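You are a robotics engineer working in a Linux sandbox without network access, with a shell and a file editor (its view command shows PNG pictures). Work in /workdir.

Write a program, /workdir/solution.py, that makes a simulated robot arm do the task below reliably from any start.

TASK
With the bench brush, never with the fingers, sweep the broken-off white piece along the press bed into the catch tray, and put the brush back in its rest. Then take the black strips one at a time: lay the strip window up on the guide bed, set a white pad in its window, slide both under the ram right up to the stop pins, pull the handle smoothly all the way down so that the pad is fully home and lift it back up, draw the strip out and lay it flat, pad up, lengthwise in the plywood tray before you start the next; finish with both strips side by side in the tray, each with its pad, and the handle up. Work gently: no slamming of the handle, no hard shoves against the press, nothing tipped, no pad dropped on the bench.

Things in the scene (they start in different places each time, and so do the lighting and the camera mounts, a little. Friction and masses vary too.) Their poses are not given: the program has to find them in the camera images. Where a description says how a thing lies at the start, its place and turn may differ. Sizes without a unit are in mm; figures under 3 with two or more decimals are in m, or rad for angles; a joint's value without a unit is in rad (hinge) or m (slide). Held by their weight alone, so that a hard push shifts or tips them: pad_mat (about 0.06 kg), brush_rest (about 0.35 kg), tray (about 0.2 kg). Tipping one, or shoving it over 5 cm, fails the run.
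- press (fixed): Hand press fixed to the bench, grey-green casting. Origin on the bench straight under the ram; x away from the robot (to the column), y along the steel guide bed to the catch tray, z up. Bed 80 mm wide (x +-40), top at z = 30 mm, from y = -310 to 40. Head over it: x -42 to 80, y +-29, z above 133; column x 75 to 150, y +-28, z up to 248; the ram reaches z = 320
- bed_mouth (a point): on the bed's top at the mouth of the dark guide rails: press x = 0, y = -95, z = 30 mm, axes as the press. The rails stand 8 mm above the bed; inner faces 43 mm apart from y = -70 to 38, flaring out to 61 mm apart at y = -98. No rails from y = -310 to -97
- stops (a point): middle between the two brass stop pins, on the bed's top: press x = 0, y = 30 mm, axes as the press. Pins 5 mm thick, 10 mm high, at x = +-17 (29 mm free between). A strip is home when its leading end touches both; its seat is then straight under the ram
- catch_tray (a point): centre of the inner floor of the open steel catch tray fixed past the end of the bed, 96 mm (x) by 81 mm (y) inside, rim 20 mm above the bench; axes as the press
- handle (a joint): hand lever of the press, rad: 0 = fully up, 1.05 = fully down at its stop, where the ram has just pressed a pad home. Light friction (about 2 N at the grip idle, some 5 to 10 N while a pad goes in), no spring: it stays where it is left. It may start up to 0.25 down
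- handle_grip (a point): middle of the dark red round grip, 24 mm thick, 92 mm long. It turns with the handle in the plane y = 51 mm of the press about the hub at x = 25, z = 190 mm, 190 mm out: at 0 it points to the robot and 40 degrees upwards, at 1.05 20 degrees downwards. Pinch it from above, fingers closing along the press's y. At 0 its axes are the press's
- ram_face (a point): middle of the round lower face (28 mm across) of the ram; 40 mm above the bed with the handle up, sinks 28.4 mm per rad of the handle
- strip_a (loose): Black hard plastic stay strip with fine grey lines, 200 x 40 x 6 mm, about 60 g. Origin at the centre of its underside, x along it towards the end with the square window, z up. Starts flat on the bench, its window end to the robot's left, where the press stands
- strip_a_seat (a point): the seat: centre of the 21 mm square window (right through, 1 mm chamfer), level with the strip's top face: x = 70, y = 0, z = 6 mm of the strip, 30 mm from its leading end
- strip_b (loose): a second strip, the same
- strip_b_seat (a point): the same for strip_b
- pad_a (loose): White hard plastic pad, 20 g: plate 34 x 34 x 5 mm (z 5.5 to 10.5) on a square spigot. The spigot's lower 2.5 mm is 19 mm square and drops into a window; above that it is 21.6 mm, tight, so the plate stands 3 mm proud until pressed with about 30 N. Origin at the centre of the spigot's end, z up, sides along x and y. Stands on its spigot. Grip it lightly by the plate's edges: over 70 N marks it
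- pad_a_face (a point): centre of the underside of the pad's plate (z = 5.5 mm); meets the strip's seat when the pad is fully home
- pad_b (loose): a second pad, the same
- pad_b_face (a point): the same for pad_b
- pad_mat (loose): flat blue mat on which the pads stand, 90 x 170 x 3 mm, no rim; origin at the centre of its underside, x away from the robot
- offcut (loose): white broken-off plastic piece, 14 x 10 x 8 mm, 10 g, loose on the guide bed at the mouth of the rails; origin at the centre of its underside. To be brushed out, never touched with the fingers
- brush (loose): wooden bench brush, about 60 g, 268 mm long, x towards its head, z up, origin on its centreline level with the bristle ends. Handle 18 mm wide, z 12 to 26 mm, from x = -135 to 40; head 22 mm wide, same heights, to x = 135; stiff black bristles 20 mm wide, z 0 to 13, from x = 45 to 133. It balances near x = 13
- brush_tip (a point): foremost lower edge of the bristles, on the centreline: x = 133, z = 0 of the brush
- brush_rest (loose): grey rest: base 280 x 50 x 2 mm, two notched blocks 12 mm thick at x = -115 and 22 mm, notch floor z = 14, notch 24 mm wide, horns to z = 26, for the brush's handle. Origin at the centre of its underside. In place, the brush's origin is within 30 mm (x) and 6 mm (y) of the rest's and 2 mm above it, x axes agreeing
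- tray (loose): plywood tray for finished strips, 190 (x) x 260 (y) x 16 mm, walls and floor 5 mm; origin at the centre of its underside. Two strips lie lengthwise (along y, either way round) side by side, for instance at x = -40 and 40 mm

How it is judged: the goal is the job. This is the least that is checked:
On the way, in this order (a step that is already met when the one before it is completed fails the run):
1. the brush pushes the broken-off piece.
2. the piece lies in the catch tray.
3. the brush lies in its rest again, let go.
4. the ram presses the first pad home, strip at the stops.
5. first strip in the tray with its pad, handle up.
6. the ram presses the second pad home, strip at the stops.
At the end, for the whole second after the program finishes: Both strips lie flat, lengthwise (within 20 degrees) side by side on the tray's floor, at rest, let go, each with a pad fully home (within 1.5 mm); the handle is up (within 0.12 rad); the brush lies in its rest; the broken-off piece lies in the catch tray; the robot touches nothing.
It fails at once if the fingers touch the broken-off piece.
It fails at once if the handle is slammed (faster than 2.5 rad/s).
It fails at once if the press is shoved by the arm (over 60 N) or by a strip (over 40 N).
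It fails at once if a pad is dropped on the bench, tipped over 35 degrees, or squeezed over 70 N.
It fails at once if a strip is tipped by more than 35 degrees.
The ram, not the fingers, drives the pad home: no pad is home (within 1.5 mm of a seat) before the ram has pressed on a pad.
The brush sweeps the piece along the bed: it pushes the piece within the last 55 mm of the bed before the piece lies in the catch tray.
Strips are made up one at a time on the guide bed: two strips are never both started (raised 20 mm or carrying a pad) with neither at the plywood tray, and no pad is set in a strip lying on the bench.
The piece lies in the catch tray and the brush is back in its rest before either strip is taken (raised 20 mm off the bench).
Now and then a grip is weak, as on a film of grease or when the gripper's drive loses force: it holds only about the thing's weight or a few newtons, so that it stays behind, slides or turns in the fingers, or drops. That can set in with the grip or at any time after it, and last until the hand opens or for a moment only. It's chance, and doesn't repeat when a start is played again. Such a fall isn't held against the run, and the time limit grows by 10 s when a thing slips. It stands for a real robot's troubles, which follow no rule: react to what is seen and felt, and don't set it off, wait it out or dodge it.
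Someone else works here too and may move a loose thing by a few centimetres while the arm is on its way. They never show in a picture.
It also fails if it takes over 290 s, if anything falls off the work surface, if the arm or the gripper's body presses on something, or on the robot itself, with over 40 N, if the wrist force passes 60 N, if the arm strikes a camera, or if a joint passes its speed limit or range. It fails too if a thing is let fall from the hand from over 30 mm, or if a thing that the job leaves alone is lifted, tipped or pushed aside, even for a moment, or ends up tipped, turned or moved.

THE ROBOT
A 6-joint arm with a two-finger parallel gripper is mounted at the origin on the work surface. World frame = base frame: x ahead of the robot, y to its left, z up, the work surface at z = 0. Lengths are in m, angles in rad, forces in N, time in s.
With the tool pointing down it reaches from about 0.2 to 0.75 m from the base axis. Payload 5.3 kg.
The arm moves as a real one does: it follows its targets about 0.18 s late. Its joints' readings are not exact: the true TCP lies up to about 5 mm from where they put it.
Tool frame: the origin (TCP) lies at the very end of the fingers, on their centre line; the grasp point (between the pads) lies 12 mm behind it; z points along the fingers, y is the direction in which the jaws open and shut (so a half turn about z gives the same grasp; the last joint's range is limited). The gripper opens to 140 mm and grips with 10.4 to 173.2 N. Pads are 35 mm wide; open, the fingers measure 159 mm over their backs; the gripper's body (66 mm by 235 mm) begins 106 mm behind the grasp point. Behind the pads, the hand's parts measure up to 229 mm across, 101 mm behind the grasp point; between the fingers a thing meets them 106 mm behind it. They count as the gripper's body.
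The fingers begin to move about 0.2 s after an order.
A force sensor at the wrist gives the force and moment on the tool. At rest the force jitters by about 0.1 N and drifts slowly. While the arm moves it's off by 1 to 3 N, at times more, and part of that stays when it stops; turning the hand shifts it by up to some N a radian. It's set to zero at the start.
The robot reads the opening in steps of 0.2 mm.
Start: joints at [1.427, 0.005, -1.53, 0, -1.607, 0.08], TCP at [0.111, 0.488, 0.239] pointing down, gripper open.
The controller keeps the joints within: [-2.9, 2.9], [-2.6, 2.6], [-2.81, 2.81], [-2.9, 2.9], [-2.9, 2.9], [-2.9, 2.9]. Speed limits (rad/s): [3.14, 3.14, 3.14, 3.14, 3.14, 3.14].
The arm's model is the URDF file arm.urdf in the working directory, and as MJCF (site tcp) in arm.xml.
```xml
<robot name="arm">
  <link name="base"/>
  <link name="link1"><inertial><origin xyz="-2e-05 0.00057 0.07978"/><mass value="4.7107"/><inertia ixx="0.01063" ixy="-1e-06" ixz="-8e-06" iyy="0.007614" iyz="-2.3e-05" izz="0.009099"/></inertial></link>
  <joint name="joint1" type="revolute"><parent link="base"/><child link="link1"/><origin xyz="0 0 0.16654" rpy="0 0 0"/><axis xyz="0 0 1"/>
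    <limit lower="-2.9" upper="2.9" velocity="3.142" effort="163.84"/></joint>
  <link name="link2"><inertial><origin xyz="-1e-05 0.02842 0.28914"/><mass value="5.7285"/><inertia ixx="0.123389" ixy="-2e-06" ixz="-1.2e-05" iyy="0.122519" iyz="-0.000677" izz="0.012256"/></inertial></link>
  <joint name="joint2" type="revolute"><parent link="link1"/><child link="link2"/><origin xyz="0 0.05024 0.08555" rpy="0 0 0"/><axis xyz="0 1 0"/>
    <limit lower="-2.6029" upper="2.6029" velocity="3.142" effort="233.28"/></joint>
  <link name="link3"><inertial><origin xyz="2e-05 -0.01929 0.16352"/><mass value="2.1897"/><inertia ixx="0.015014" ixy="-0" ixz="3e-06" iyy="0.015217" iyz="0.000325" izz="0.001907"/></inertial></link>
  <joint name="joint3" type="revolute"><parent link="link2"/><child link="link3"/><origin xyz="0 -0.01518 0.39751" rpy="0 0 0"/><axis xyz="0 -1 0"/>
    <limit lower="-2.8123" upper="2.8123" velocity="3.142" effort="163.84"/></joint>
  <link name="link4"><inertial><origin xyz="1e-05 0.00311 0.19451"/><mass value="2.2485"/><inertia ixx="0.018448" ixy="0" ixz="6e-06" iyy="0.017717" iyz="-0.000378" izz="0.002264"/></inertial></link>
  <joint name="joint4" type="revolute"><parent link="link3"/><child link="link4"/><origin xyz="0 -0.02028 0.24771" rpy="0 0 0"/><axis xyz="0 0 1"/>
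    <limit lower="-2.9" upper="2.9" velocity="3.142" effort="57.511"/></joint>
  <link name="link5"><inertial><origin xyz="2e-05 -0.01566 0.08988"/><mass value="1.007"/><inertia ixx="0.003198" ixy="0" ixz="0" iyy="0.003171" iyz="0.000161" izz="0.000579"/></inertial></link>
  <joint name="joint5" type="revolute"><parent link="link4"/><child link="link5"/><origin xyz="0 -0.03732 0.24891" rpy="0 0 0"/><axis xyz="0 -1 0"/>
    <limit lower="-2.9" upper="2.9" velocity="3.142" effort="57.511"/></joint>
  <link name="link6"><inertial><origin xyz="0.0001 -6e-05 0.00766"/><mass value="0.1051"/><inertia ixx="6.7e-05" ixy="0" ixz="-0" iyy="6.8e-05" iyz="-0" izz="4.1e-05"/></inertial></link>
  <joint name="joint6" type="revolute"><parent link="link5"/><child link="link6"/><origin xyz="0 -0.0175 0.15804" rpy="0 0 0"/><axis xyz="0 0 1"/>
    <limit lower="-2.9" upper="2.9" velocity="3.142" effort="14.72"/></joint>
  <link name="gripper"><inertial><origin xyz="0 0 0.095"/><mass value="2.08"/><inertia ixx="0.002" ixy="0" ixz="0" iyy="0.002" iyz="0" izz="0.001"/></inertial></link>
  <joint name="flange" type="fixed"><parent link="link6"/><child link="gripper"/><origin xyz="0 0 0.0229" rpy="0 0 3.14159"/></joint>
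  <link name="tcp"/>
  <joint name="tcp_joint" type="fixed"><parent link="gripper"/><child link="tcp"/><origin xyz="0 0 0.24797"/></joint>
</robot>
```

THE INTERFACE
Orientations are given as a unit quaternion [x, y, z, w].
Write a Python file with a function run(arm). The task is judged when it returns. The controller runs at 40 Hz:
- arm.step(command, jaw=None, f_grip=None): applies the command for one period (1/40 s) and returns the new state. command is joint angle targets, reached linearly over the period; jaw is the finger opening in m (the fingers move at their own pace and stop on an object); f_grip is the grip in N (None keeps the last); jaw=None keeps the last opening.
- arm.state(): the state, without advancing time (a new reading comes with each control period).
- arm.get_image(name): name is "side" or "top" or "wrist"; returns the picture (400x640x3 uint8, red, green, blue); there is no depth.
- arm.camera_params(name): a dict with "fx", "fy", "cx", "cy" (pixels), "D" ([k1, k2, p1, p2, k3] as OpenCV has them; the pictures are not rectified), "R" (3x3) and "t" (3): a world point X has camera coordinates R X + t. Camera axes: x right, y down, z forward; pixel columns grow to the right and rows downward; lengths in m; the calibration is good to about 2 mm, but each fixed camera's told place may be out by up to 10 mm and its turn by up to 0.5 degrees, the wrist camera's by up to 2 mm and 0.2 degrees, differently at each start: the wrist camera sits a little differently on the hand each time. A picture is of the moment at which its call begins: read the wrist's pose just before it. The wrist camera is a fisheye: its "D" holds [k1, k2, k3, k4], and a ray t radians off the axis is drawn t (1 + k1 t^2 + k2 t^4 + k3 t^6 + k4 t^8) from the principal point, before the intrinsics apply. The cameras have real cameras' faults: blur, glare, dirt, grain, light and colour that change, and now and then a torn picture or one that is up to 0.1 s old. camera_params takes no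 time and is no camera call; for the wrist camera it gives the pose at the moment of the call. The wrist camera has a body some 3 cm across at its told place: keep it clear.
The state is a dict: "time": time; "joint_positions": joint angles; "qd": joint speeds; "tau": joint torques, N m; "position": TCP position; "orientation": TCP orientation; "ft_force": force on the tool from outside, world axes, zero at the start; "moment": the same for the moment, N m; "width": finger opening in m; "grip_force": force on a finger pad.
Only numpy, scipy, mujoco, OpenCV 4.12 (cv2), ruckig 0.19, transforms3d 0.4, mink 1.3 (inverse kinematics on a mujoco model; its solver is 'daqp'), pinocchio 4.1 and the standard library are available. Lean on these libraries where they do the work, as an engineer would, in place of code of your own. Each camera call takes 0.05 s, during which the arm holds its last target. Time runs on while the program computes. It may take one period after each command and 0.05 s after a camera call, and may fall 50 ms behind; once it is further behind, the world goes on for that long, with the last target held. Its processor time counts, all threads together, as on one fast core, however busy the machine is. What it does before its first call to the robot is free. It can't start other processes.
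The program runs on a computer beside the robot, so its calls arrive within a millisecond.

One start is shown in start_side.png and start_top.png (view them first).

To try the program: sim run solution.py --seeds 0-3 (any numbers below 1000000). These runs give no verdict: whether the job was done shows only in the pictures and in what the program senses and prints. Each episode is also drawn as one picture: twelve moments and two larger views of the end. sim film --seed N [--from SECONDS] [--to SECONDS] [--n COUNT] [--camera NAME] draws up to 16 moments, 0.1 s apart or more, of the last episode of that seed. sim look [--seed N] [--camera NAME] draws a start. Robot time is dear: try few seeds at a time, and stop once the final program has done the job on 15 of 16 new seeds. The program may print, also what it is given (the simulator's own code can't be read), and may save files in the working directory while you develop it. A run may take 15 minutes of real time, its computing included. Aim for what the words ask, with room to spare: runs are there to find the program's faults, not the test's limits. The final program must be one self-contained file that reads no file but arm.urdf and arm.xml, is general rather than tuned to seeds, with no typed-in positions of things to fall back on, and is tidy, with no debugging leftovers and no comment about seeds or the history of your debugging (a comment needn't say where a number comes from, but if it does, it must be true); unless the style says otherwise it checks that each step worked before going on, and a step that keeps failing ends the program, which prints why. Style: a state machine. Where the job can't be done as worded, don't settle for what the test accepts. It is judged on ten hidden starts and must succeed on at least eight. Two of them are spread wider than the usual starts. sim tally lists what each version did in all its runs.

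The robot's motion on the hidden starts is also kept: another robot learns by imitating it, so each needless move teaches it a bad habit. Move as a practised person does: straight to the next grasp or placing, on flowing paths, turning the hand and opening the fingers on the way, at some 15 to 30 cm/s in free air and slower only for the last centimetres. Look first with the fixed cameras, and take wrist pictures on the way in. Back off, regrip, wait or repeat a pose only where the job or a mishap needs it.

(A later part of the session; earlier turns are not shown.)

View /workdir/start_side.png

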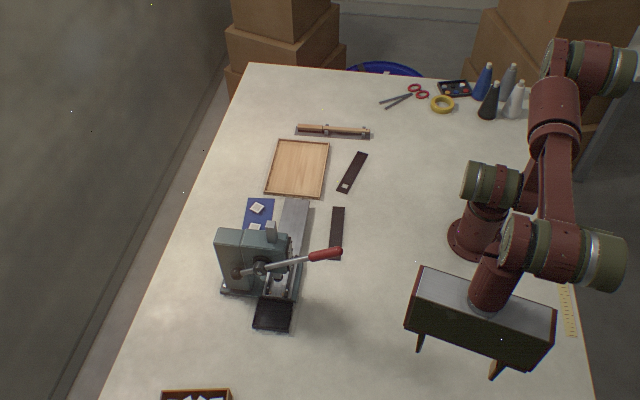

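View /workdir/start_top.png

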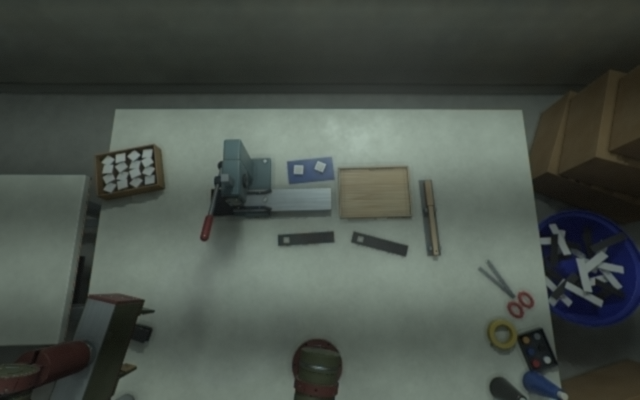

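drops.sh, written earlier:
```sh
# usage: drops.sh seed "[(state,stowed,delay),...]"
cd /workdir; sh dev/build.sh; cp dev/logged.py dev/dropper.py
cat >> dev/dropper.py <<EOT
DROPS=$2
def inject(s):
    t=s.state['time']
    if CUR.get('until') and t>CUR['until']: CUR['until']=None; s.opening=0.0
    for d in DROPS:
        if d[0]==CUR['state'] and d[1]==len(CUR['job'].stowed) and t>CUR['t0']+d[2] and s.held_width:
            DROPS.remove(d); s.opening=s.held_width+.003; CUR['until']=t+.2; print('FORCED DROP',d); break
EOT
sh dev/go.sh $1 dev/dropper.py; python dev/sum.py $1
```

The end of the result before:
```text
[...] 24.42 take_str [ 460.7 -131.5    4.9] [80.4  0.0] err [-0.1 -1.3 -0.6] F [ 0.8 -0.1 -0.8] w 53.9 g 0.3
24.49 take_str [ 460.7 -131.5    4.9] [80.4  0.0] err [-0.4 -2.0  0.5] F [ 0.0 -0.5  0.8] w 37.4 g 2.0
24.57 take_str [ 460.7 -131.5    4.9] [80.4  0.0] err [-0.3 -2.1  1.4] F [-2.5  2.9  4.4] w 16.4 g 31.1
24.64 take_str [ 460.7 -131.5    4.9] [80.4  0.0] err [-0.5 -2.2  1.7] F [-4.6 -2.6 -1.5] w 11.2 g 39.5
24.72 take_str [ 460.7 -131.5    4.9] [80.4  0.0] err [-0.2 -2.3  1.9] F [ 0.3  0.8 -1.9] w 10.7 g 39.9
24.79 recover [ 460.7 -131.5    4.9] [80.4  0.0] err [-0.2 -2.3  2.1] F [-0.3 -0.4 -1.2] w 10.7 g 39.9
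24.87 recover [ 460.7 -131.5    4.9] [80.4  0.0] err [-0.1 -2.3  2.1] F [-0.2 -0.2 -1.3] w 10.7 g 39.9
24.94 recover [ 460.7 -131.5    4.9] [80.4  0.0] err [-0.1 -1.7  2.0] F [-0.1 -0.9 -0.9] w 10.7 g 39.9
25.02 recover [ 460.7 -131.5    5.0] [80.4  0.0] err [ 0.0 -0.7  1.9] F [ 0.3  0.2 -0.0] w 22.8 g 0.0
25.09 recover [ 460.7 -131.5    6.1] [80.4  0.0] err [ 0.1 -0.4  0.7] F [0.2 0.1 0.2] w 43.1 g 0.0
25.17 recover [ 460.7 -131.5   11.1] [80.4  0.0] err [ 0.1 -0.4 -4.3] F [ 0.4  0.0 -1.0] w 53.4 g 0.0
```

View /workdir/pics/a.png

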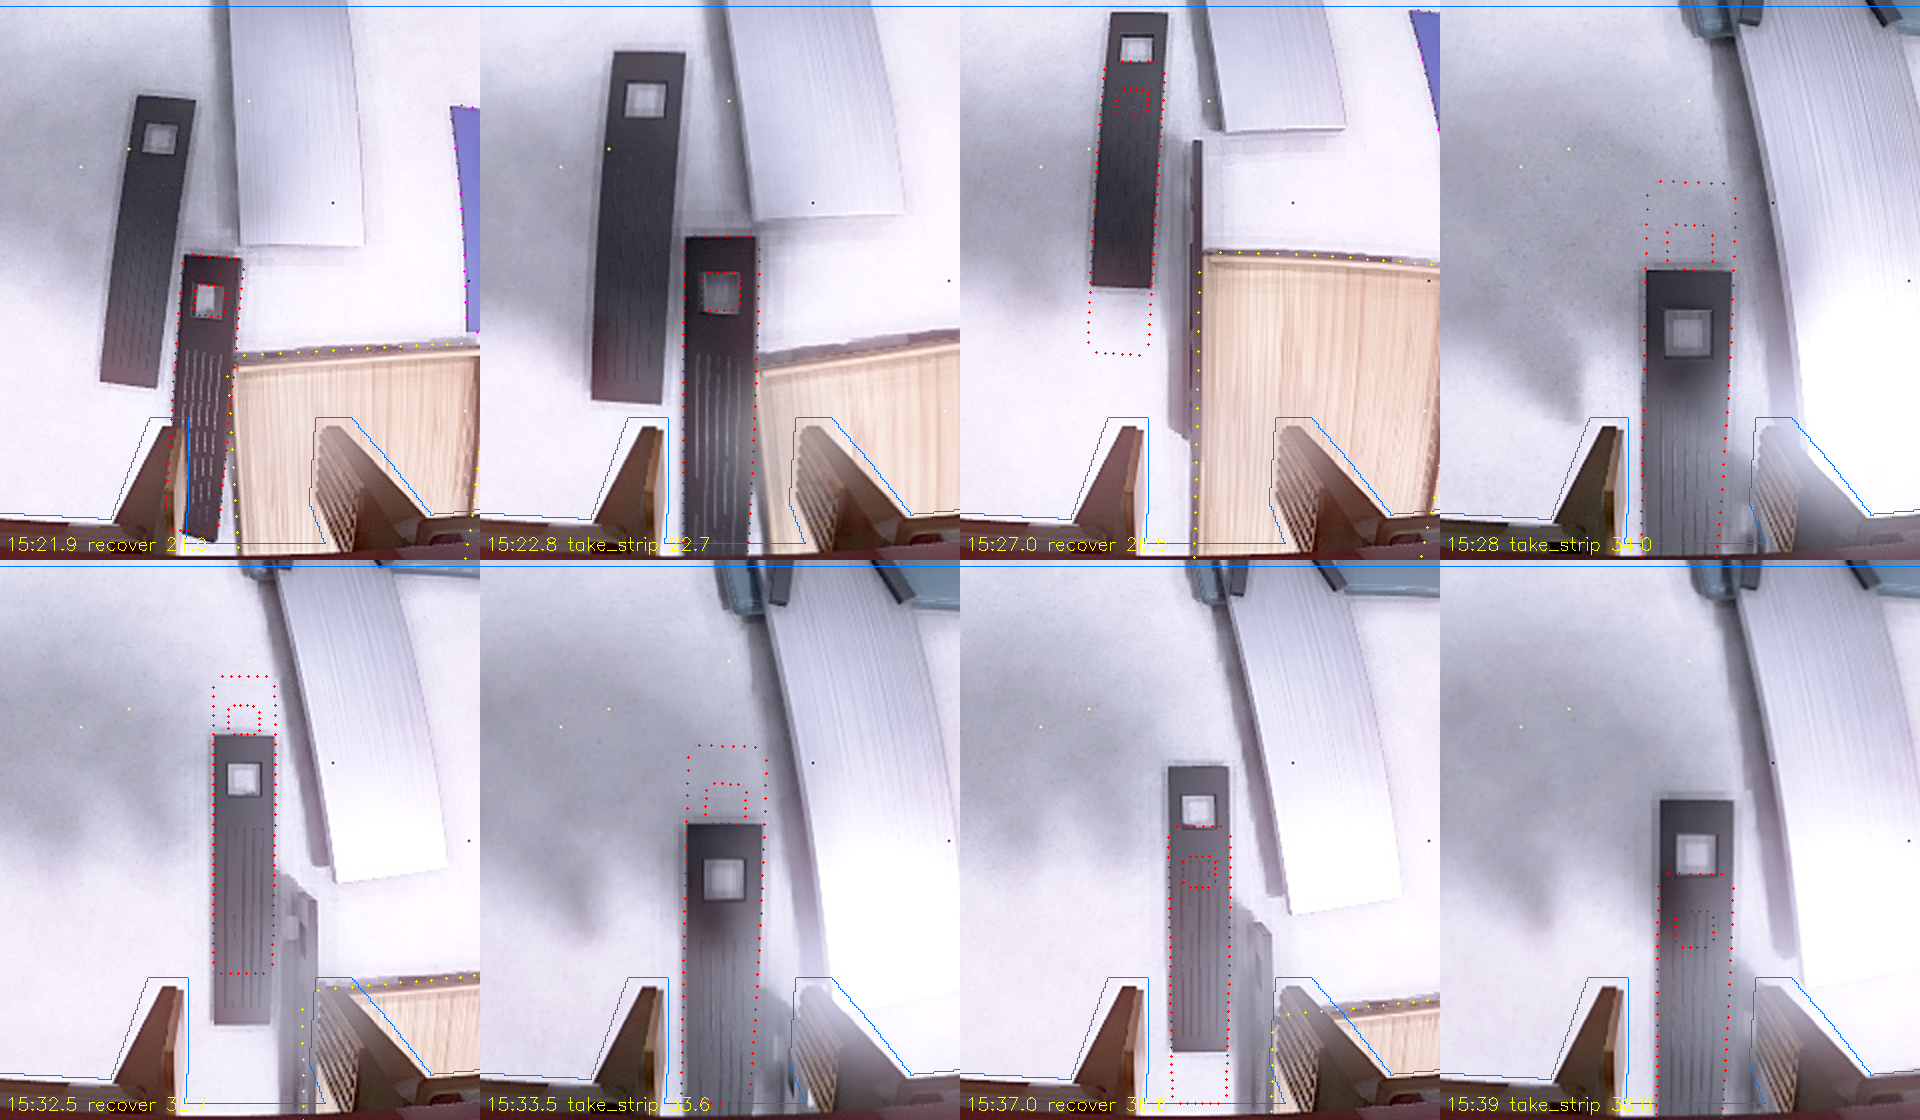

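```bash
cd /workdir && cat > /tmp/e.py <<'EOF'
import sys;sys.path.insert(0,'/workdir/dev');from ed import edit
edit('p3_job.py',
'''                outside = np.maximum(box[0::2] - local, local - box[1::2])
''','''                low = box[0::2] - (0, 0, box[4] == 0)      # there is no way under a box that stands on the bench
                outside = np.maximum(low - local, local - box[1::2])
''',
'''        twins = [other for other in self.others(thing) if thing.width and other.width == thing.width]
''','''        for twin in self.others(thing):
            if thing.width and twin.width == thing.width:
                view.hide(twin.pose, np.add(twin.solids[0], (-3, 3, -3, 3, 0, 0)))
''',
('            for score, pose in view.search(model, guess, reach, angles, cell, 1 + len','        return None\n'),
'''            (score, pose), = view.search(model, guess, reach, angles, cell)
            if score < (0.0 if view.fisheye else 0.3):
                continue
            fit = fitted(model, pose)
            if fit.support < 0.85 and view.fisheye:     # it may have caught a shadow's edge
                others = [guess, fit.pose @ frame(y=3 * MM), fit.pose @ frame(y=-3 * MM)]
                fit = max(fit, *(fitted(model, other) for other in others),
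                          key=lambda rival: rival.support * min(rival.seen / (fit.seen + 1e-6), 1.0))
            if fit.support > enough and fit.seen > least_seen:
                return fit
''',
'''            if on_bench and not self.astray:
                self.set_floor''','''            if robot.goal[2] > hand[2, 3] + (4 * MM if self.astray else 6 * MM):
                raise Mishap("a finger came down on something")
            if on_bench and not self.astray:
                self.set_floor''')
EOF
python /tmp/e.py; sh dev/drops.sh 16 "[('sweep',0,1.0),('lay_strip',0,0.8),('bring_pad',0,0.6),('stow',0,1.3),('bring_pad',1,0.85),('pull_handle',1,0.6)]"
```

```text
seed 16: stopped at 47.42 s: the force at the wrist passed 60 N (47.42 s, 0.51 s of it while the program computed)
  peaks (forces smoothed over 0.04 s; joint_speed as a share of its limit): {'wrist_N': 60.5, 'joint_speed': 0.46}; upsets: ['strip_a was moved 20 mm at 2.3 s']
  printed:
    6.9 FORCED DROP ('sweep', 0, 1.0)
    7.4 sweep: it slipped from the fingers; trying again.
    30.7 FORCED DROP ('lay_strip', 0, 0.8)
    31.2 lay_strip: it slipped from the fingers; trying again.
    42.9 FORCED DROP ('bring_pad', 0, 0.6)
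    43.4 bring_pad: it slipped from the fingers; trying again.
    47.4 take_pad: the hand bumped into something; trying again.
seed 16 drawn, picture: /workdir/pics/film_50_16.png
1 run
--16: 47s views 40 fix -0.9 -0.1 0.7 floor -1.84 | high -0.28 0.10 -0.12 -1.88
    home  | handle  | swing 
    piece [  1. -89.] [  0. -90.] spots 0.73 NONE MAT REST TRAY REST pressfail 
    F return_brush 9 take_strip 10 lay_strip 12 take_pad 87
```

```bash
cd /workdir && python dev/log.py 16 | awk '$1>42' | cut -c1-150 ; python dev/mv.py 16:32.9 16:45.0 16:46.0 16:46.9; python dev/tk.py 16 46.6 47.5 1
```

View /workdir/pics/a.png

```text
 42.31     held (0.1 0.0 -3.6 y0.00 p-0.04) w 33.7
 42.31 == bring_pad
 42.93 ** FORCED DROP ('bring_pad', 0, 0.6)
 43.41 ** bring_pad: it slipped from the fingers; trying again.
 43.41 == recover
 45.11   view 38 ()
 45.11     find TRAY NONE ['0.00/0.00', '0.00/0.00', '0.00/0.00', '0.00/0.00']
 45.11     find MAT ('(683.6 15.5 -1.8 y-0.18 p-0.00)', 's1.00 v0.66 sc0.45')
 45.11     find REST NONE ['0.00/0.00', '0.00/0.00', '0.00/0.00', '0.00/0.00']
 45.11     find PAD ('(616.1 92.8 -1.8 y66.78 p-0.00)', 's0.89 v1.00 sc0.27')
 45.11     find PAD ('(616.0 92.8 -1.8 y66.71 p-0.00)', 's0.88 v1.00 sc0.21')
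 45.11     find PAD ('(616.1 92.8 -1.8 y67.13 p-0.00)', 's0.89 v1.00 sc0.15')
 45.11 == take_pad
 46.96   view 39 ()
 46.96     find PAD ('(613.9 93.9 -1.8 y67.31 p-0.00)', 's1.00 v1.00 sc0.42')
 47.38 ** take_pad: the hand bumped into something; trying again.
46.61 take_pad [608.4  85.6  92.2] [-7.2  0.0] err [-4.1 -1.4  4.4] F [0.1 0.4 2.6] w 42.0 g 0.0
46.63 take_pad [609.4  86.5  91.1] [-9.2  0.0] err [-4.0 -1.4  4.4] F [0.1 0.2 1.4] w 42.0 g 0.0
46.66 take_pad [610.3  87.4  90.0] [-11.1   0.0] err [-4.0 -1.3  4.3] F [-0.5  1.0  0.3] w 42.0 g 0.0
46.68 take_pad [611.2  88.2  88.9] [-12.9   0.0] err [-3.9 -1.3  4.2] F [-1.0  0.4  0.7] w 42.0 g 0.0
46.71 take_pad [612.0  89.0  87.8] [-14.6   0.0] err [-3.8 -1.2  4.2] F [-1.0  1.4 -0.7] w 42.0 g 0.0
46.73 take_pad [612.8  89.7  86.6] [-16.1   0.0] err [-3.6 -1.0  4.3] F [-1.3  1.2 -0.0] w 42.0 g 0.0
46.76 take_pad [613.5  90.3  85.1] [-17.5   0.0] err [-3.4 -0.8  4.7] F [-1.2  1.7  0.6] w 42.0 g 0.0
46.78 take_pad [614.1  90.9  83.3] [-18.7   0.0] err [-3.1 -0.6  5.3] F [-1.0  1.0  0.3] w 42.0 g 0.0
46.81 take_pad [614.6  91.4  81.1] [-19.8   0.0] err [-2.9 -0.3  6.2] F [-1.1  0.5  1.6] w 42.0 g 0.0
46.83 take_pad [615.0  91.8  78.6] [-20.7   0.0] err [-2.6 -0.1  7.2] F [-0.2  0.2  1.6] w 42.0 g 0.0
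46.86 take_pad [615.4  92.1  75.9] [-21.4   0.0] err [-2.4  0.2  8.1] F [-1.6  0.2  0.7] w 42.0 g 0.0
46.88 take_pad [615.6  92.4  73.1] [-22.0   0.0] err [-1.7  0.5  9.1] F [-1.4  0.7  0.7] w 42.0 g 0.0
46.91 take_pad [615.8  92.6  70.4] [-22.4   0.0] err [-0.8  0.9 10.1] F [0.7 1.7 1.9] w 42.0 g 0.0
46.93 take_pad [616.0  92.7  67.8] [-22.6   0.0] err [ 0.0  1.3 10.7] F [-0.3  1.6  1.7] w 42.0 g 0.0
46.96 take_pad [616.1  92.8  60.1] [-22.9   0.0] err [ 0.4  1.4 16.0] F [-0.2  2.0  1.4] w 42.0 g 0.0
47.03 take_pad [616.1  92.8  57.6] [-22.9   0.0] err [ 0.9  1.6 10.8] F [-0.5  1.8  0.8] w 42.0 g 0.0
47.06 take_pad [616.0  92.9  55.0] [-22.9   0.0] err [ 1.1  1.6 10.8] F [-0.9  1.1  1.0] w 42.0 g 0.0
47.08 take_pad [615.7  93.0  52.2] [-22.8   0.0] err [ 1.3  1.4 10.9] F [-0.7  0.8  1.1] w 42.0 g 0.0
47.11 take_pad [615.2  93.2  49.2] [-22.8   0.0] err [ 1.7  1.2 11.0] F [-0.0  0.1  0.5] w 42.0 g 0.0
47.13 take_pad [614.8  93.5  46.1] [-22.8   0.0] err [ 1.9  0.9 11.1] F [ 1.0 -0.3  0.7] w 42.0 g 0.0
47.16 take_pad [614.3  93.7  42.8] [-22.7   0.0] err [ 1.9  0.7 11.2] F [0.0 0.4 0.9] w 42.0 g 0.0
47.18 take_pad [614.0  93.8  39.6] [-22.7   0.0] err [ 1.7  0.7 11.1] F [-0.5  0.3  1.0] w 42.0 g 0.0
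47.21 take_pad [613.9  93.9  36.6] [-22.7   0.0] err [ 1.2  0.8 10.7] F [-1.0  0.7  0.3] w 42.0 g 0.0
47.23 take_pad [613.9  93.9  33.8] [-22.7   0.0] err [ 0.7  1.0 10.1] F [-1.4  1.0 -0.2] w 42.0 g 0.0
47.26 take_pad [613.9  93.9  31.1] [-22.7   0.0] err [0.2 1.1 9.4] F [-1.1  0.9 -0.9] w 42.0 g 0.0
47.28 take_pad [613.9  93.9  28.6] [-22.7   0.0] err [-0.1  1.1  8.7] F [-1.0  0.9 -0.5] w 42.0 g 0.0
47.31 take_pad [613.9  93.9  26.1] [-22.7   0.0] err [-0.4  1.2  8.2] F [-0.7  0.6 -1.1] w 42.0 g 0.0
47.33 take_pad [613.9  93.9  23.6] [-22.7   0.0] err [-0.6  1.1  7.7] F [-0.6  0.2 -0.5] w 42.0 g 0.0
47.36 take_pad [613.9  93.9  21.1] [-22.7   0.0] err [-0.7  1.2  7.5] F [-0.8  0.3  0.2] w 42.0 g 0.0
47.41 take_pad [613.4  95.1  27.5] [-22.7   0.1] err [-0.0 -0.0 -0.1] F [-17.6   5.6  85.5] w 42.0 g 46.3
```

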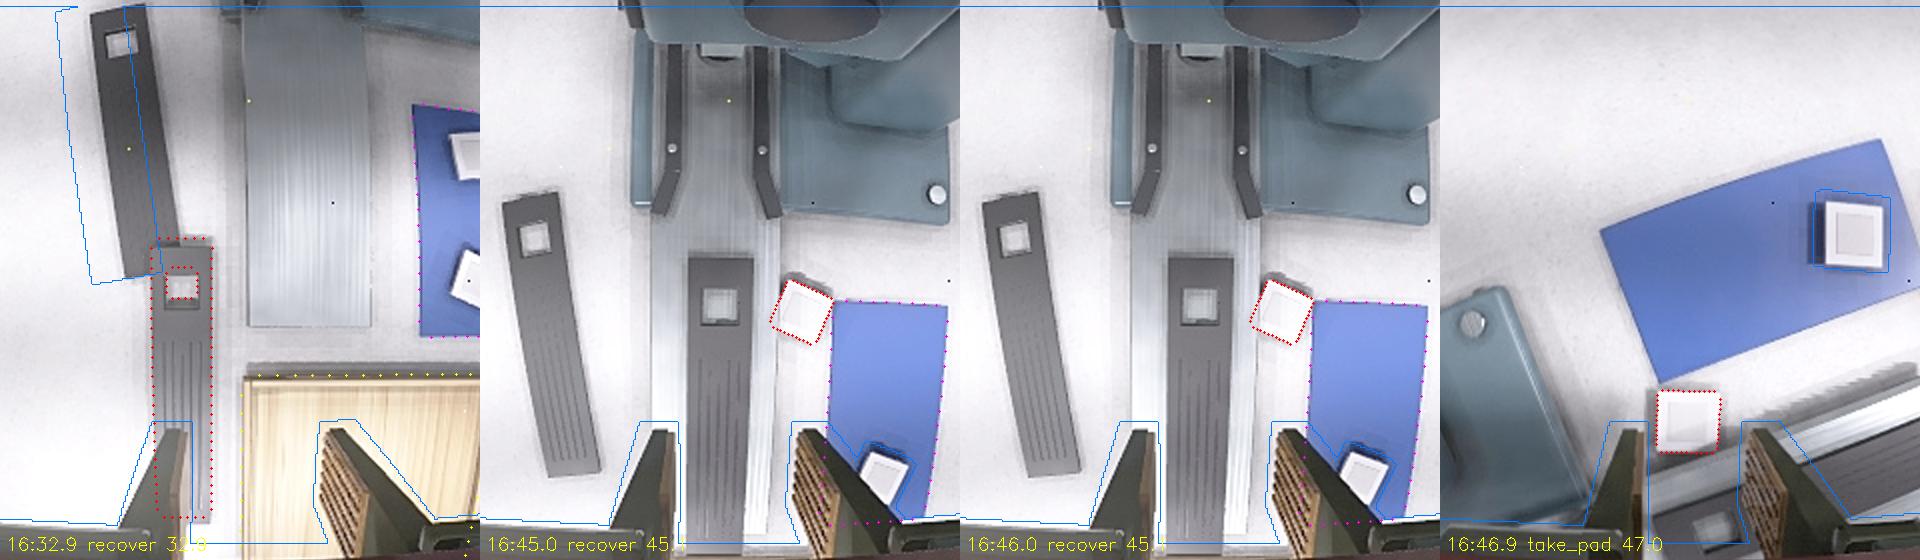

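```bash
cd /workdir && cat > /tmp/e.py <<'EOF'
import sys;sys.path.insert(0,'/workdir/dev');from ed import edit
edit('p3_job.py',
('    def reach_for(','    def take(self'),'''    def reach_for(self, thing, grasps, opening, observe, height=TRAVEL_HEIGHT):
        """Bring the open fingers over the first of the grasps that has room; returns its hand frame."""
        robot = self.robot
        self.target, self.held = thing, None
        options = []
        for grasp in grasps:
            skew = thing.width * (abs(np.cos(heading(grasp))) + abs(np.sin(heading(grasp))) - 1)
            options += [(grasp, width + skew) for width in (opening, thing.width + 8 * MM)]

        def aim():
            rooms = []
            for grasp, width in options:
                rooms.append(min(clearance(thing.pose @ grasp, jaws, self.others(thing))
                                 for jaws in (width, thing.width + 6 * MM)))
                if rooms[-1] > 4 * MM:
                    break
            options.insert(0, options.pop(int(np.argmax(rooms))))
            hand, robot.opening = thing.pose @ options[0][0], options[0][1]
            return at_height(hand, max(self.floor + LOOK_HEIGHT, hand[2, 3] + 0.012))

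        over = aim()
        self.travel(at_height(over, max(self.floor + height, over[2, 3])), FREE, 0.04)
        self.close_in(aim, observe, rough=not self.press_seen_near)
        return thing.pose @ options[0][0]

    def creep_down_to(self, hand):
        """Feel the way down to a grasp on a thing that lies astray, perhaps hard by another."""
        robot = self.robot
        robot.finish(MM)
        if robot.feel(DOWN, robot.goal[2] - hand[2, 3], 0.018):
            if robot.goal[2] > hand[2, 3] + 4 * MM:
                raise Mishap("a finger came down on something")
            robot.go(raised(robot.goal_frame, STRIP_GRASP_HEIGHT), NEAR)

''',
'''            self.robot.go(raised(hand, 0.012), NEAR)
            if self.robot.feel(DOWN, 0.014, 0.012):
                self.robot.go(raised(self.robot.goal_frame, MM), NEAR)
''','''            self.creep_down_to(raised(hand, -2 * MM))
''',
('        on_bench = hand[2, 3]','        self.take(15 if'),'''        if self.astray:
            self.creep_down_to(raised(hand, -3 * MM))
        elif hand[2, 3] < self.floor + 2 * MM:      # the fingertips feel for the bench, whose height is read inexactly
            robot.go(raised(hand, 3 * MM), NEAR)
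            if not robot.feel(DOWN, 0.010) or robot.goal[2] > self.floor + 5.5 * MM:
                raise Mishap("the bench was not felt beside the strip")
            self.set_floor(robot.goal[2])
            robot.go(raised(robot.goal_frame, STRIP_GRASP_HEIGHT), NEAR)
        else:
            robot.go(raised(hand, 1.5 * MM), NEAR)
            if robot.feel(DOWN, 1.1 * MM):
                robot.go(raised(robot.goal_frame, STRIP_GRASP_HEIGHT), NEAR)
''',
('        hand = self.reach_for(pad,','        return self.bring_pad'),'''        grasps = [frame(0, 0, PAD_GRASP_HEIGHT, yaw) for yaw in (ahead, ahead - QUARTER)]
        if self.astray:     # hard by the bed it may have to be pinched askew or off centre; the fingers square it up
            grasps += [grasp @ frame(yaw=skew) @ frame(x) for x in (0, 8 * MM, -8 * MM) for skew in (0.3, -0.3, 0.6, -0.6)
                       for grasp in grasps[:2]]
        hand = self.reach_for(pad, grasps, 0.050, observe)
        if self.astray:
            self.creep_down_to(hand)
        else:
            robot.go(hand, NEAR)
        self.take(20)
        if self.astray:
            view = robot.look()
            fit = view.fit(PAD, view.hand @ self.held, (3 * MM, 0.5 * MM, 0, 0, 0, 0), (6, 3, 2))
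            if fit.support > 0.6:
                self.held[0, 3] = between(view.hand, fit.pose)[0, 3]
            self.astray = False
''',
'''        self.retake = self.take_pad
''','''        robot, self.retake = self.robot, self.take_pad
''',
'self.astray = thing in self.strips and not self.lies_true(thing)','self.astray = not (thing in self.strips and self.lies_true(thing))')
EOF
python /tmp/e.py; sh dev/drops.sh 16 "[('bring_pad',0,0.6),('stow',0,1.3),('bring_pad',1,0.85),('pull_handle',1,0.6)]"
```

```text
seed 16: ran (49.44 s, 0.94 s of it while the program computed)
  peaks (forces smoothed over 0.04 s; joint_speed as a share of its limit): {'wrist_N': 28.4, 'joint_speed': 0.46}; upsets: ['strip_a was moved 20 mm at 2.3 s']
  printed:
    24.9 FORCED DROP ('bring_pad', 0, 0.6)
    25.4 bring_pad: it slipped from the fingers; trying again.
    32.2 bring_pad: it slipped from the fingers; trying again.
    36.9 take_pad: a finger came down on something; trying again.
    40.5 take_pad: a finger came down on something; trying again.
    44.4 take_pad: a finger came down on something; trying again.
    48.0 Stopped: take_pad keeps failing: a finger came down on something.
seed 16 drawn, picture: /workdir/pics/film_51_16.png
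1 run
--16: 48s views 42 fix -0.9 -0.1 0.6 floor -1.85 | high 0.10 -0.08 -0.46
    home  | handle  | swing 
    piece [  1. -89.] [  1. -90.] spots 0.62 NONE TRAY REST pressfail 
    F take_strip 10 take_pad 16 recover 14
    weak ['31.9:bring_pad:6']
```

```bash
cd /workdir && python dev/log.py 16 | awk '$1>25 && $1<38' | cut -c1-150 ; python dev/mv.py 16:27.1 16:29 16:33.9 16:35.3; python dev/tk.py 16 30.3 32.3 3
```

View /workdir/pics/a.png

```text
 25.35 ** bring_pad: it slipped from the fingers; trying again.
 25.35 == recover
 27.05   view 27 ()
 27.05     find TRAY NONE ['0.00/0.00', '0.00/0.00', '0.00/0.00', '0.00/0.00']
 27.05     find MAT ('(683.6 15.5 -1.8 y-0.14 p-0.00)', 's1.00 v0.66 sc0.45')
 27.05     find REST NONE ['0.00/0.00', '0.00/0.00', '0.00/0.00', '0.00/0.00']
 27.05     find PAD ('(615.7 91.7 -1.8 y67.40 p-0.00)', 's0.88 v1.00 sc0.30')
 27.05     find PAD ('(615.7 91.7 -1.8 y67.57 p-0.00)', 's0.88 v1.00 sc0.22')
 27.05     find PAD ('(615.7 91.7 -1.8 y67.20 p-0.00)', 's0.88 v1.00 sc0.14')
 27.05 == take_pad
 28.72   view 28 ()
 28.72     find PAD ('(615.9 93.3 -1.8 y67.68 p-0.00)', 's0.98 v1.00 sc0.41')
 31.39     feel False (623.8 92.7 2.9 y-5.17 p0.01) err [-0.1  0.1]
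 31.82     held (-8.0 0.0 -4.1 y0.00 p-0.01) w 33.7
 31.82   view 29 ()
 31.82 == bring_pad
 32.17 ** bring_pad: it slipped from the fingers; trying again.
 32.17 == recover
 33.92   view 30 ()
 33.92     find TRAY ('(604.1 -229.1 -1.8 y-1.08 p0.00)', 's1.00 v1.00 sc0.48')
 33.92     find MAT ('(682.7 16.0 -1.8 y-0.02 p-0.00)', 's1.00 v1.00 sc0.65')
 33.92     find REST ('(482.3 -450.7 -1.8 y3.58 p-0.00)', 's0.77 v1.00 sc0.33')
 33.92     find PAD ('(615.2 92.3 -1.8 y-4.95 p-0.00)', 's0.71 v1.00 sc0.20')
 33.92     find PAD ('(615.2 92.3 -1.8 y-4.95 p-0.00)', 's0.71 v1.00 sc0.22')
 33.92     find PAD ('(615.2 92.3 -1.8 y-4.95 p-0.00)', 's0.71 v1.00 sc0.22')
 33.92 == take_pad
 34.79   view 31 ()
 34.79     find PAD ('(610.9 93.0 -1.8 y-6.71 p-0.00)', 's0.78 v0.84 sc0.15')
 34.89   view 32 ()
 34.89     find PAD ('(607.0 93.3 -1.8 y-5.49 p-0.00)', 's0.75 v1.00 sc0.16')
 35.04   view 33 ()
 35.04     find PAD ('(606.9 93.4 -1.8 y-4.87 p-0.00)', 's0.75 v1.00 sc0.12')
 35.72   view 34 ()
 35.72     find PAD ('(607.7 92.9 -1.8 y-6.24 p-0.00)', 's0.75 v1.00 sc0.14')
 35.79   view 35 ()
 35.79     find PAD ('(607.6 93.0 -1.8 y-5.23 p-0.00)', 's0.74 v1.00 sc0.15')
 36.92     feel True (615.4 94.7 28.0 y11.93 p0.00) err [-0.1  0.1]
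 36.92 ** take_pad: a finger came down on something; trying again.
 36.92 == recover
30.32 take_pad [623.9  92.6  20.8] [-5.1  0.0] err [-0.0  0.2  1.4] F [-0.7  0.0  0.2] w 58.5 g 0.0
30.39 take_pad [623.9  92.6  19.4] [-5.1  0.0] err [-0.1  0.3  1.4] F [-1.0  0.3  0.4] w 58.5 g 0.0
30.47 take_pad [623.9  92.6  18.1] [-5.1  0.0] err [-0.0  0.1  1.4] F [-0.8  0.5  0.1] w 58.5 g 0.0
30.54 take_pad [623.9  92.6  16.7] [-5.1  0.0] err [-0.0  0.1  1.4] F [-1.0  0.5  0.3] w 58.5 g 0.0
30.62 take_pad [623.9  92.6  15.4] [-5.1  0.0] err [-0.0  0.1  1.4] F [-1.1 -0.2  0.3] w 58.5 g 0.0
30.69 take_pad [623.9  92.6  14.0] [-5.1  0.0] err [-0.0  0.1  1.4] F [-0.7  0.0  0.1] w 58.5 g 0.0
30.77 take_pad [623.9  92.6  12.7] [-5.1  0.0] err [-0.0  0.1  1.4] F [-1.1  0.5  0.5] w 58.5 g 0.0
30.84 take_pad [623.9  92.6  11.3] [-5.1  0.0] err [-0.1  0.1  1.4] F [-0.8  0.0  0.3] w 58.5 g 0.0
30.92 take_pad [623.9  92.6  10.0] [-5.1  0.0] err [-0.1  0.1  1.4] F [-1.1  0.2 -0.0] w 58.5 g 0.0
30.99 take_pad [623.9  92.6   8.6] [-5.1  0.0] err [-0.0  0.1  1.4] F [-0.9  0.4  0.2] w 58.5 g 0.0
31.07 take_pad [623.9  92.6   7.3] [-5.1  0.0] err [-0.0  0.1  1.4] F [-0.4  0.4  0.0] w 58.5 g 0.0
31.14 take_pad [623.9  92.6   5.9] [-5.1  0.0] err [-0.1  0.1  1.4] F [-0.7  0.4  0.2] w 58.5 g 0.0
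31.22 take_pad [623.9  92.6   4.6] [-5.1  0.0] err [-0.0  0.1  1.4] F [-0.6  0.5  0.2] w 58.5 g 0.0
31.29 take_pad [623.9  92.6   3.2] [-5.1  0.0] err [-0.1  0.1  1.3] F [-1.0  0.3  0.2] w 58.5 g 0.0
31.37 take_pad [623.9  92.6   2.4] [-5.1  0.0] err [-0.0  0.1  0.9] F [-0.9  0.7  0.2] w 58.5 g 0.0
31.44 take_pad [623.9  92.6   2.4] [-5.1  0.0] err [-0.1  0.1  0.1] F [-0.9  0.4 -0.2] w 58.5 g 0.0
31.52 take_pad [623.9  92.6   2.4] [-5.1  0.0] err [-0.1  0.1 -0.1] F [-0.6  0.5 -0.1] w 58.5 g 0.0
31.59 take_pad [623.9  92.6   2.4] [-5.1  0.0] err [-0.0  0.1 -0.1] F [-0.6  0.5  0.1] w 58.5 g 0.0
31.67 take_pad [623.9  92.6   2.4] [-5.1  0.0] err [-0.0  0.1 -0.1] F [-0.8  0.5  0.3] w 46.4 g 0.0
31.74 take_pad [623.9  92.6   2.4] [-5.1  0.0] err [-0.0  0.1 -0.1] F [-0.3  0.3  0.1] w 33.7 g 20.0
31.82 take_pad [623.9  92.6   2.4] [-5.1  0.0] err [-0.0  0.1 -0.1] F [-0.7  0.5  0.2] w 33.7 g 19.9
31.94 bring_pa [623.9  92.6   3.5] [-5.1  0.0] err [-0.0  0.1 -1.3] F [-0.7  0.5  0.3] w 33.9 g 2.6
32.02 bring_pa [623.9  92.6   8.5] [-5.1  0.0] err [-0.0  0.1 -6.3] F [-0.7  0.6  0.2] w 33.9 g 0.9
32.09 bring_pa [623.9  92.6  17.8] [-5.1  0.0] err [ -1.8  -0.3 -13.3] F [-1.5  0.8 -2.0] w 33.9 g 0.9
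32.19 recover [623.9  92.6  29.0] [-5.1  0.0] err [ -2.1  -0.3 -11.7] F [-0.5 -0.4  0.0] w 15.3 g 0.0
32.27 recover [623.9  92.6  29.0] [-5.1  0.0] err [ 0.2  0.1 -2.0] F [0.0 0.1 2.8] w 3.1 g 0.0
```

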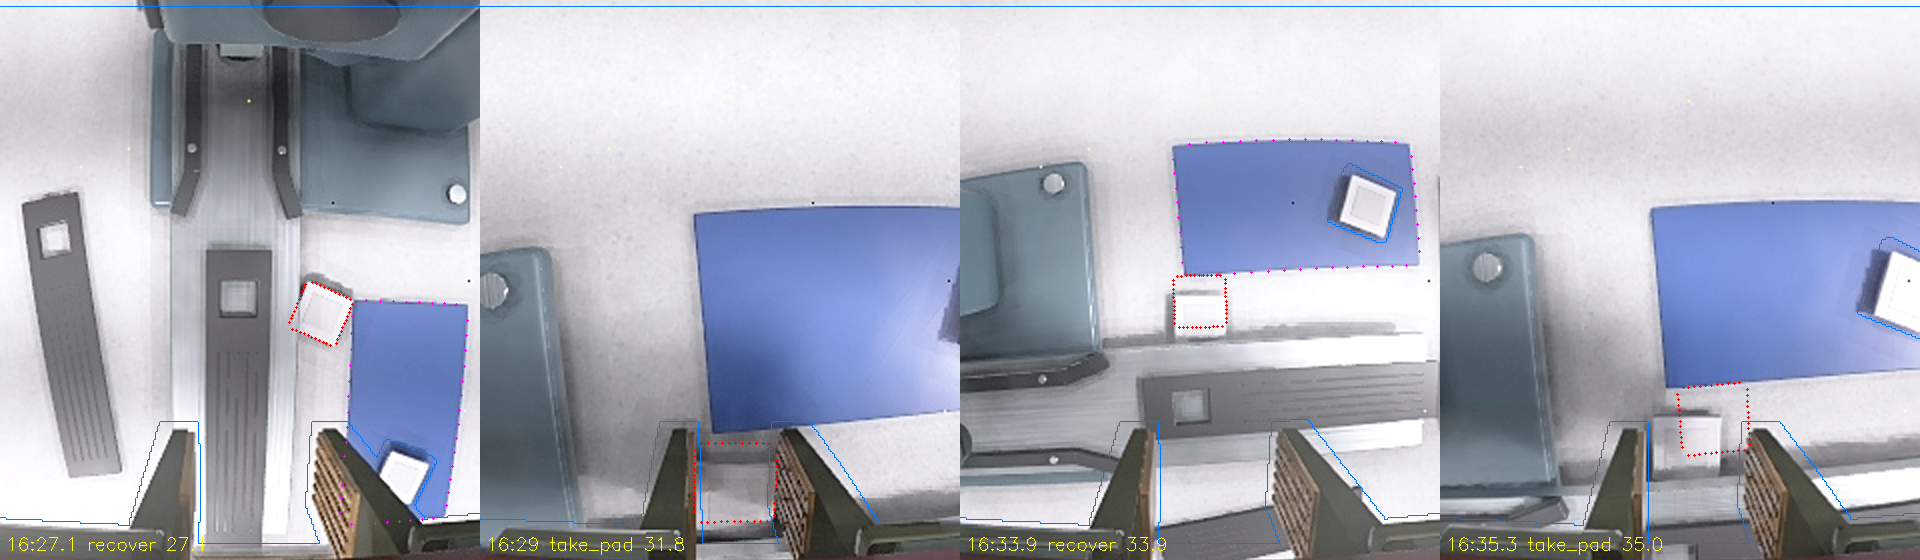

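```bash
cd /workdir && cat > /tmp/e.py <<'EOF'
import sys;sys.path.insert(0,'/workdir/dev');from ed import edit
edit('p3_job.py',('            grasps += [grasp @','        hand = self.reach_for(pad'),
'''            grasps = [grasp @ frame(yaw=skew) @ frame(x * MM)
                      for skew in (0, 0.3, -0.3, 0.6, -0.6) for x in (0, 8, -8) for grasp in grasps]
''')
EOF
python /tmp/e.py; sh dev/drops.sh 17 "[('return_brush',0,1.0),('bring_pad',0,0.45),('stow',0,1.3),('bring_pad',1,0.85),('pull_handle',1,0.6),('stow',1,1.0)]"
```

```text
seed 17: ran (30.52 s, 1.57 s of it while the program computed)
  peaks (forces smoothed over 0.04 s; joint_speed as a share of its limit): {'wrist_N': 5.89, 'joint_speed': 0.39}
  printed:
    12.8 FORCED DROP ('return_brush', 0, 1.0)
    13.3 return_brush: it slipped from the fingers; trying again.
    17.7 take_brush: the wrist camera gives no steady sight of the place; trying again.
    21.6 take_brush: the wrist camera gives no steady sight of the place; trying again.
    25.2 take_brush: the wrist camera gives no steady sight of the place; trying again.
    28.9 Stopped: take_brush keeps failing: the wrist camera gives no steady sight of the place.
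seed 17 drawn, picture: /workdir/pics/film_52_17.png
1 run
--17: 29s views 56 fix 1.5 -0.1 0.7 floor  | high -0.05
    home  | handle  | swing 
    piece [ -2. -77.] [ -2. -77.] spots 0.62 NONE BRUSH BRUSH BRUSH BRUSH BRUSH BRUSH BRUSH BRUSH BRUSH BRUSH BRUSH BRUSH BRUSH BRUSH BRUSH BRUSH BRUSH BRUSH BRUSH BRUSH BRUSH BRUSH BRUSH BRUSH BRUSH BRUSH BRUSH BRUSH BRUSH BRUSH BRUSH BRUSH BRUSH BRUSH BRUSH BRUSH BRUSH BRUSH BRUSH pressfail 
    F
```

```bash
cd /workdir && python dev/log.py 17 | awk '$1>13 && $1<18' | cut -c1-150 | grep -v view ; python dev/mv.py 17:13.1 17:15 17:16.5 17:19.3
```

View /workdir/pics/a.png

```text
 13.28 ** return_brush: it slipped from the fingers; trying again.
 13.28 == recover
 14.88     find TRAY ('(556.7 -156.7 0.0 y1.02 p0.00)', 's0.96 v0.84 sc0.40')
 14.88     find MAT ('(624.8 61.2 0.0 y-2.94 p-0.00)', 's0.60 v0.25 sc0.03')
 14.88     find REST ('(459.2 -355.8 0.0 y0.52 p-0.00)', 's1.00 v0.74 sc0.37')
 14.88     find BRUSH ('(579.5 -125.3 7.5 y35.17 p-5.99)', 's0.96 v0.68 sc0.23')
 14.88     find BRUSH ('(578.1 -126.5 11.4 y35.13 p-3.15)', 's0.97 v0.68 sc0.23')
 14.88     find BRUSH ('(571.7 -130.9 11.3 y35.21 p-3.15)', 's0.85 v0.71 sc0.24')
 14.88 == take_brush
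 16.29     find BRUSH NONE ['0.58/0.77', '0.53/0.77', '0.54/0.77', '0.54/0.77']
 16.47     find BRUSH NONE ['0.59/0.74', '0.58/0.74', '0.58/0.74', '0.60/0.74']
 16.64     find BRUSH NONE ['0.53/0.74', '0.51/0.74', '0.44/0.74', '0.41/0.74']
 16.79     find BRUSH NONE ['0.50/0.74', '0.49/0.74', '0.50/0.74', '0.51/0.74']
 16.94     find BRUSH NONE ['0.53/0.74', '0.53/0.74', '0.50/0.74', '0.51/0.74']
 17.09     find BRUSH NONE ['0.61/0.74', '0.50/0.74', '0.51/0.74', '0.49/0.74']
 17.24     find BRUSH NONE ['0.52/0.74', '0.52/0.74', '0.48/0.74', '0.51/0.74']
 17.39     find BRUSH NONE ['0.51/0.74', '0.49/0.73', '0.50/0.74', '0.50/0.74']
 17.54     find BRUSH NONE ['0.51/0.74', '0.51/0.74', '0.53/0.74', '0.53/0.74']
 17.67 ** take_brush: the wrist camera gives no steady sight of the place; trying again.
 17.67 == recover
```

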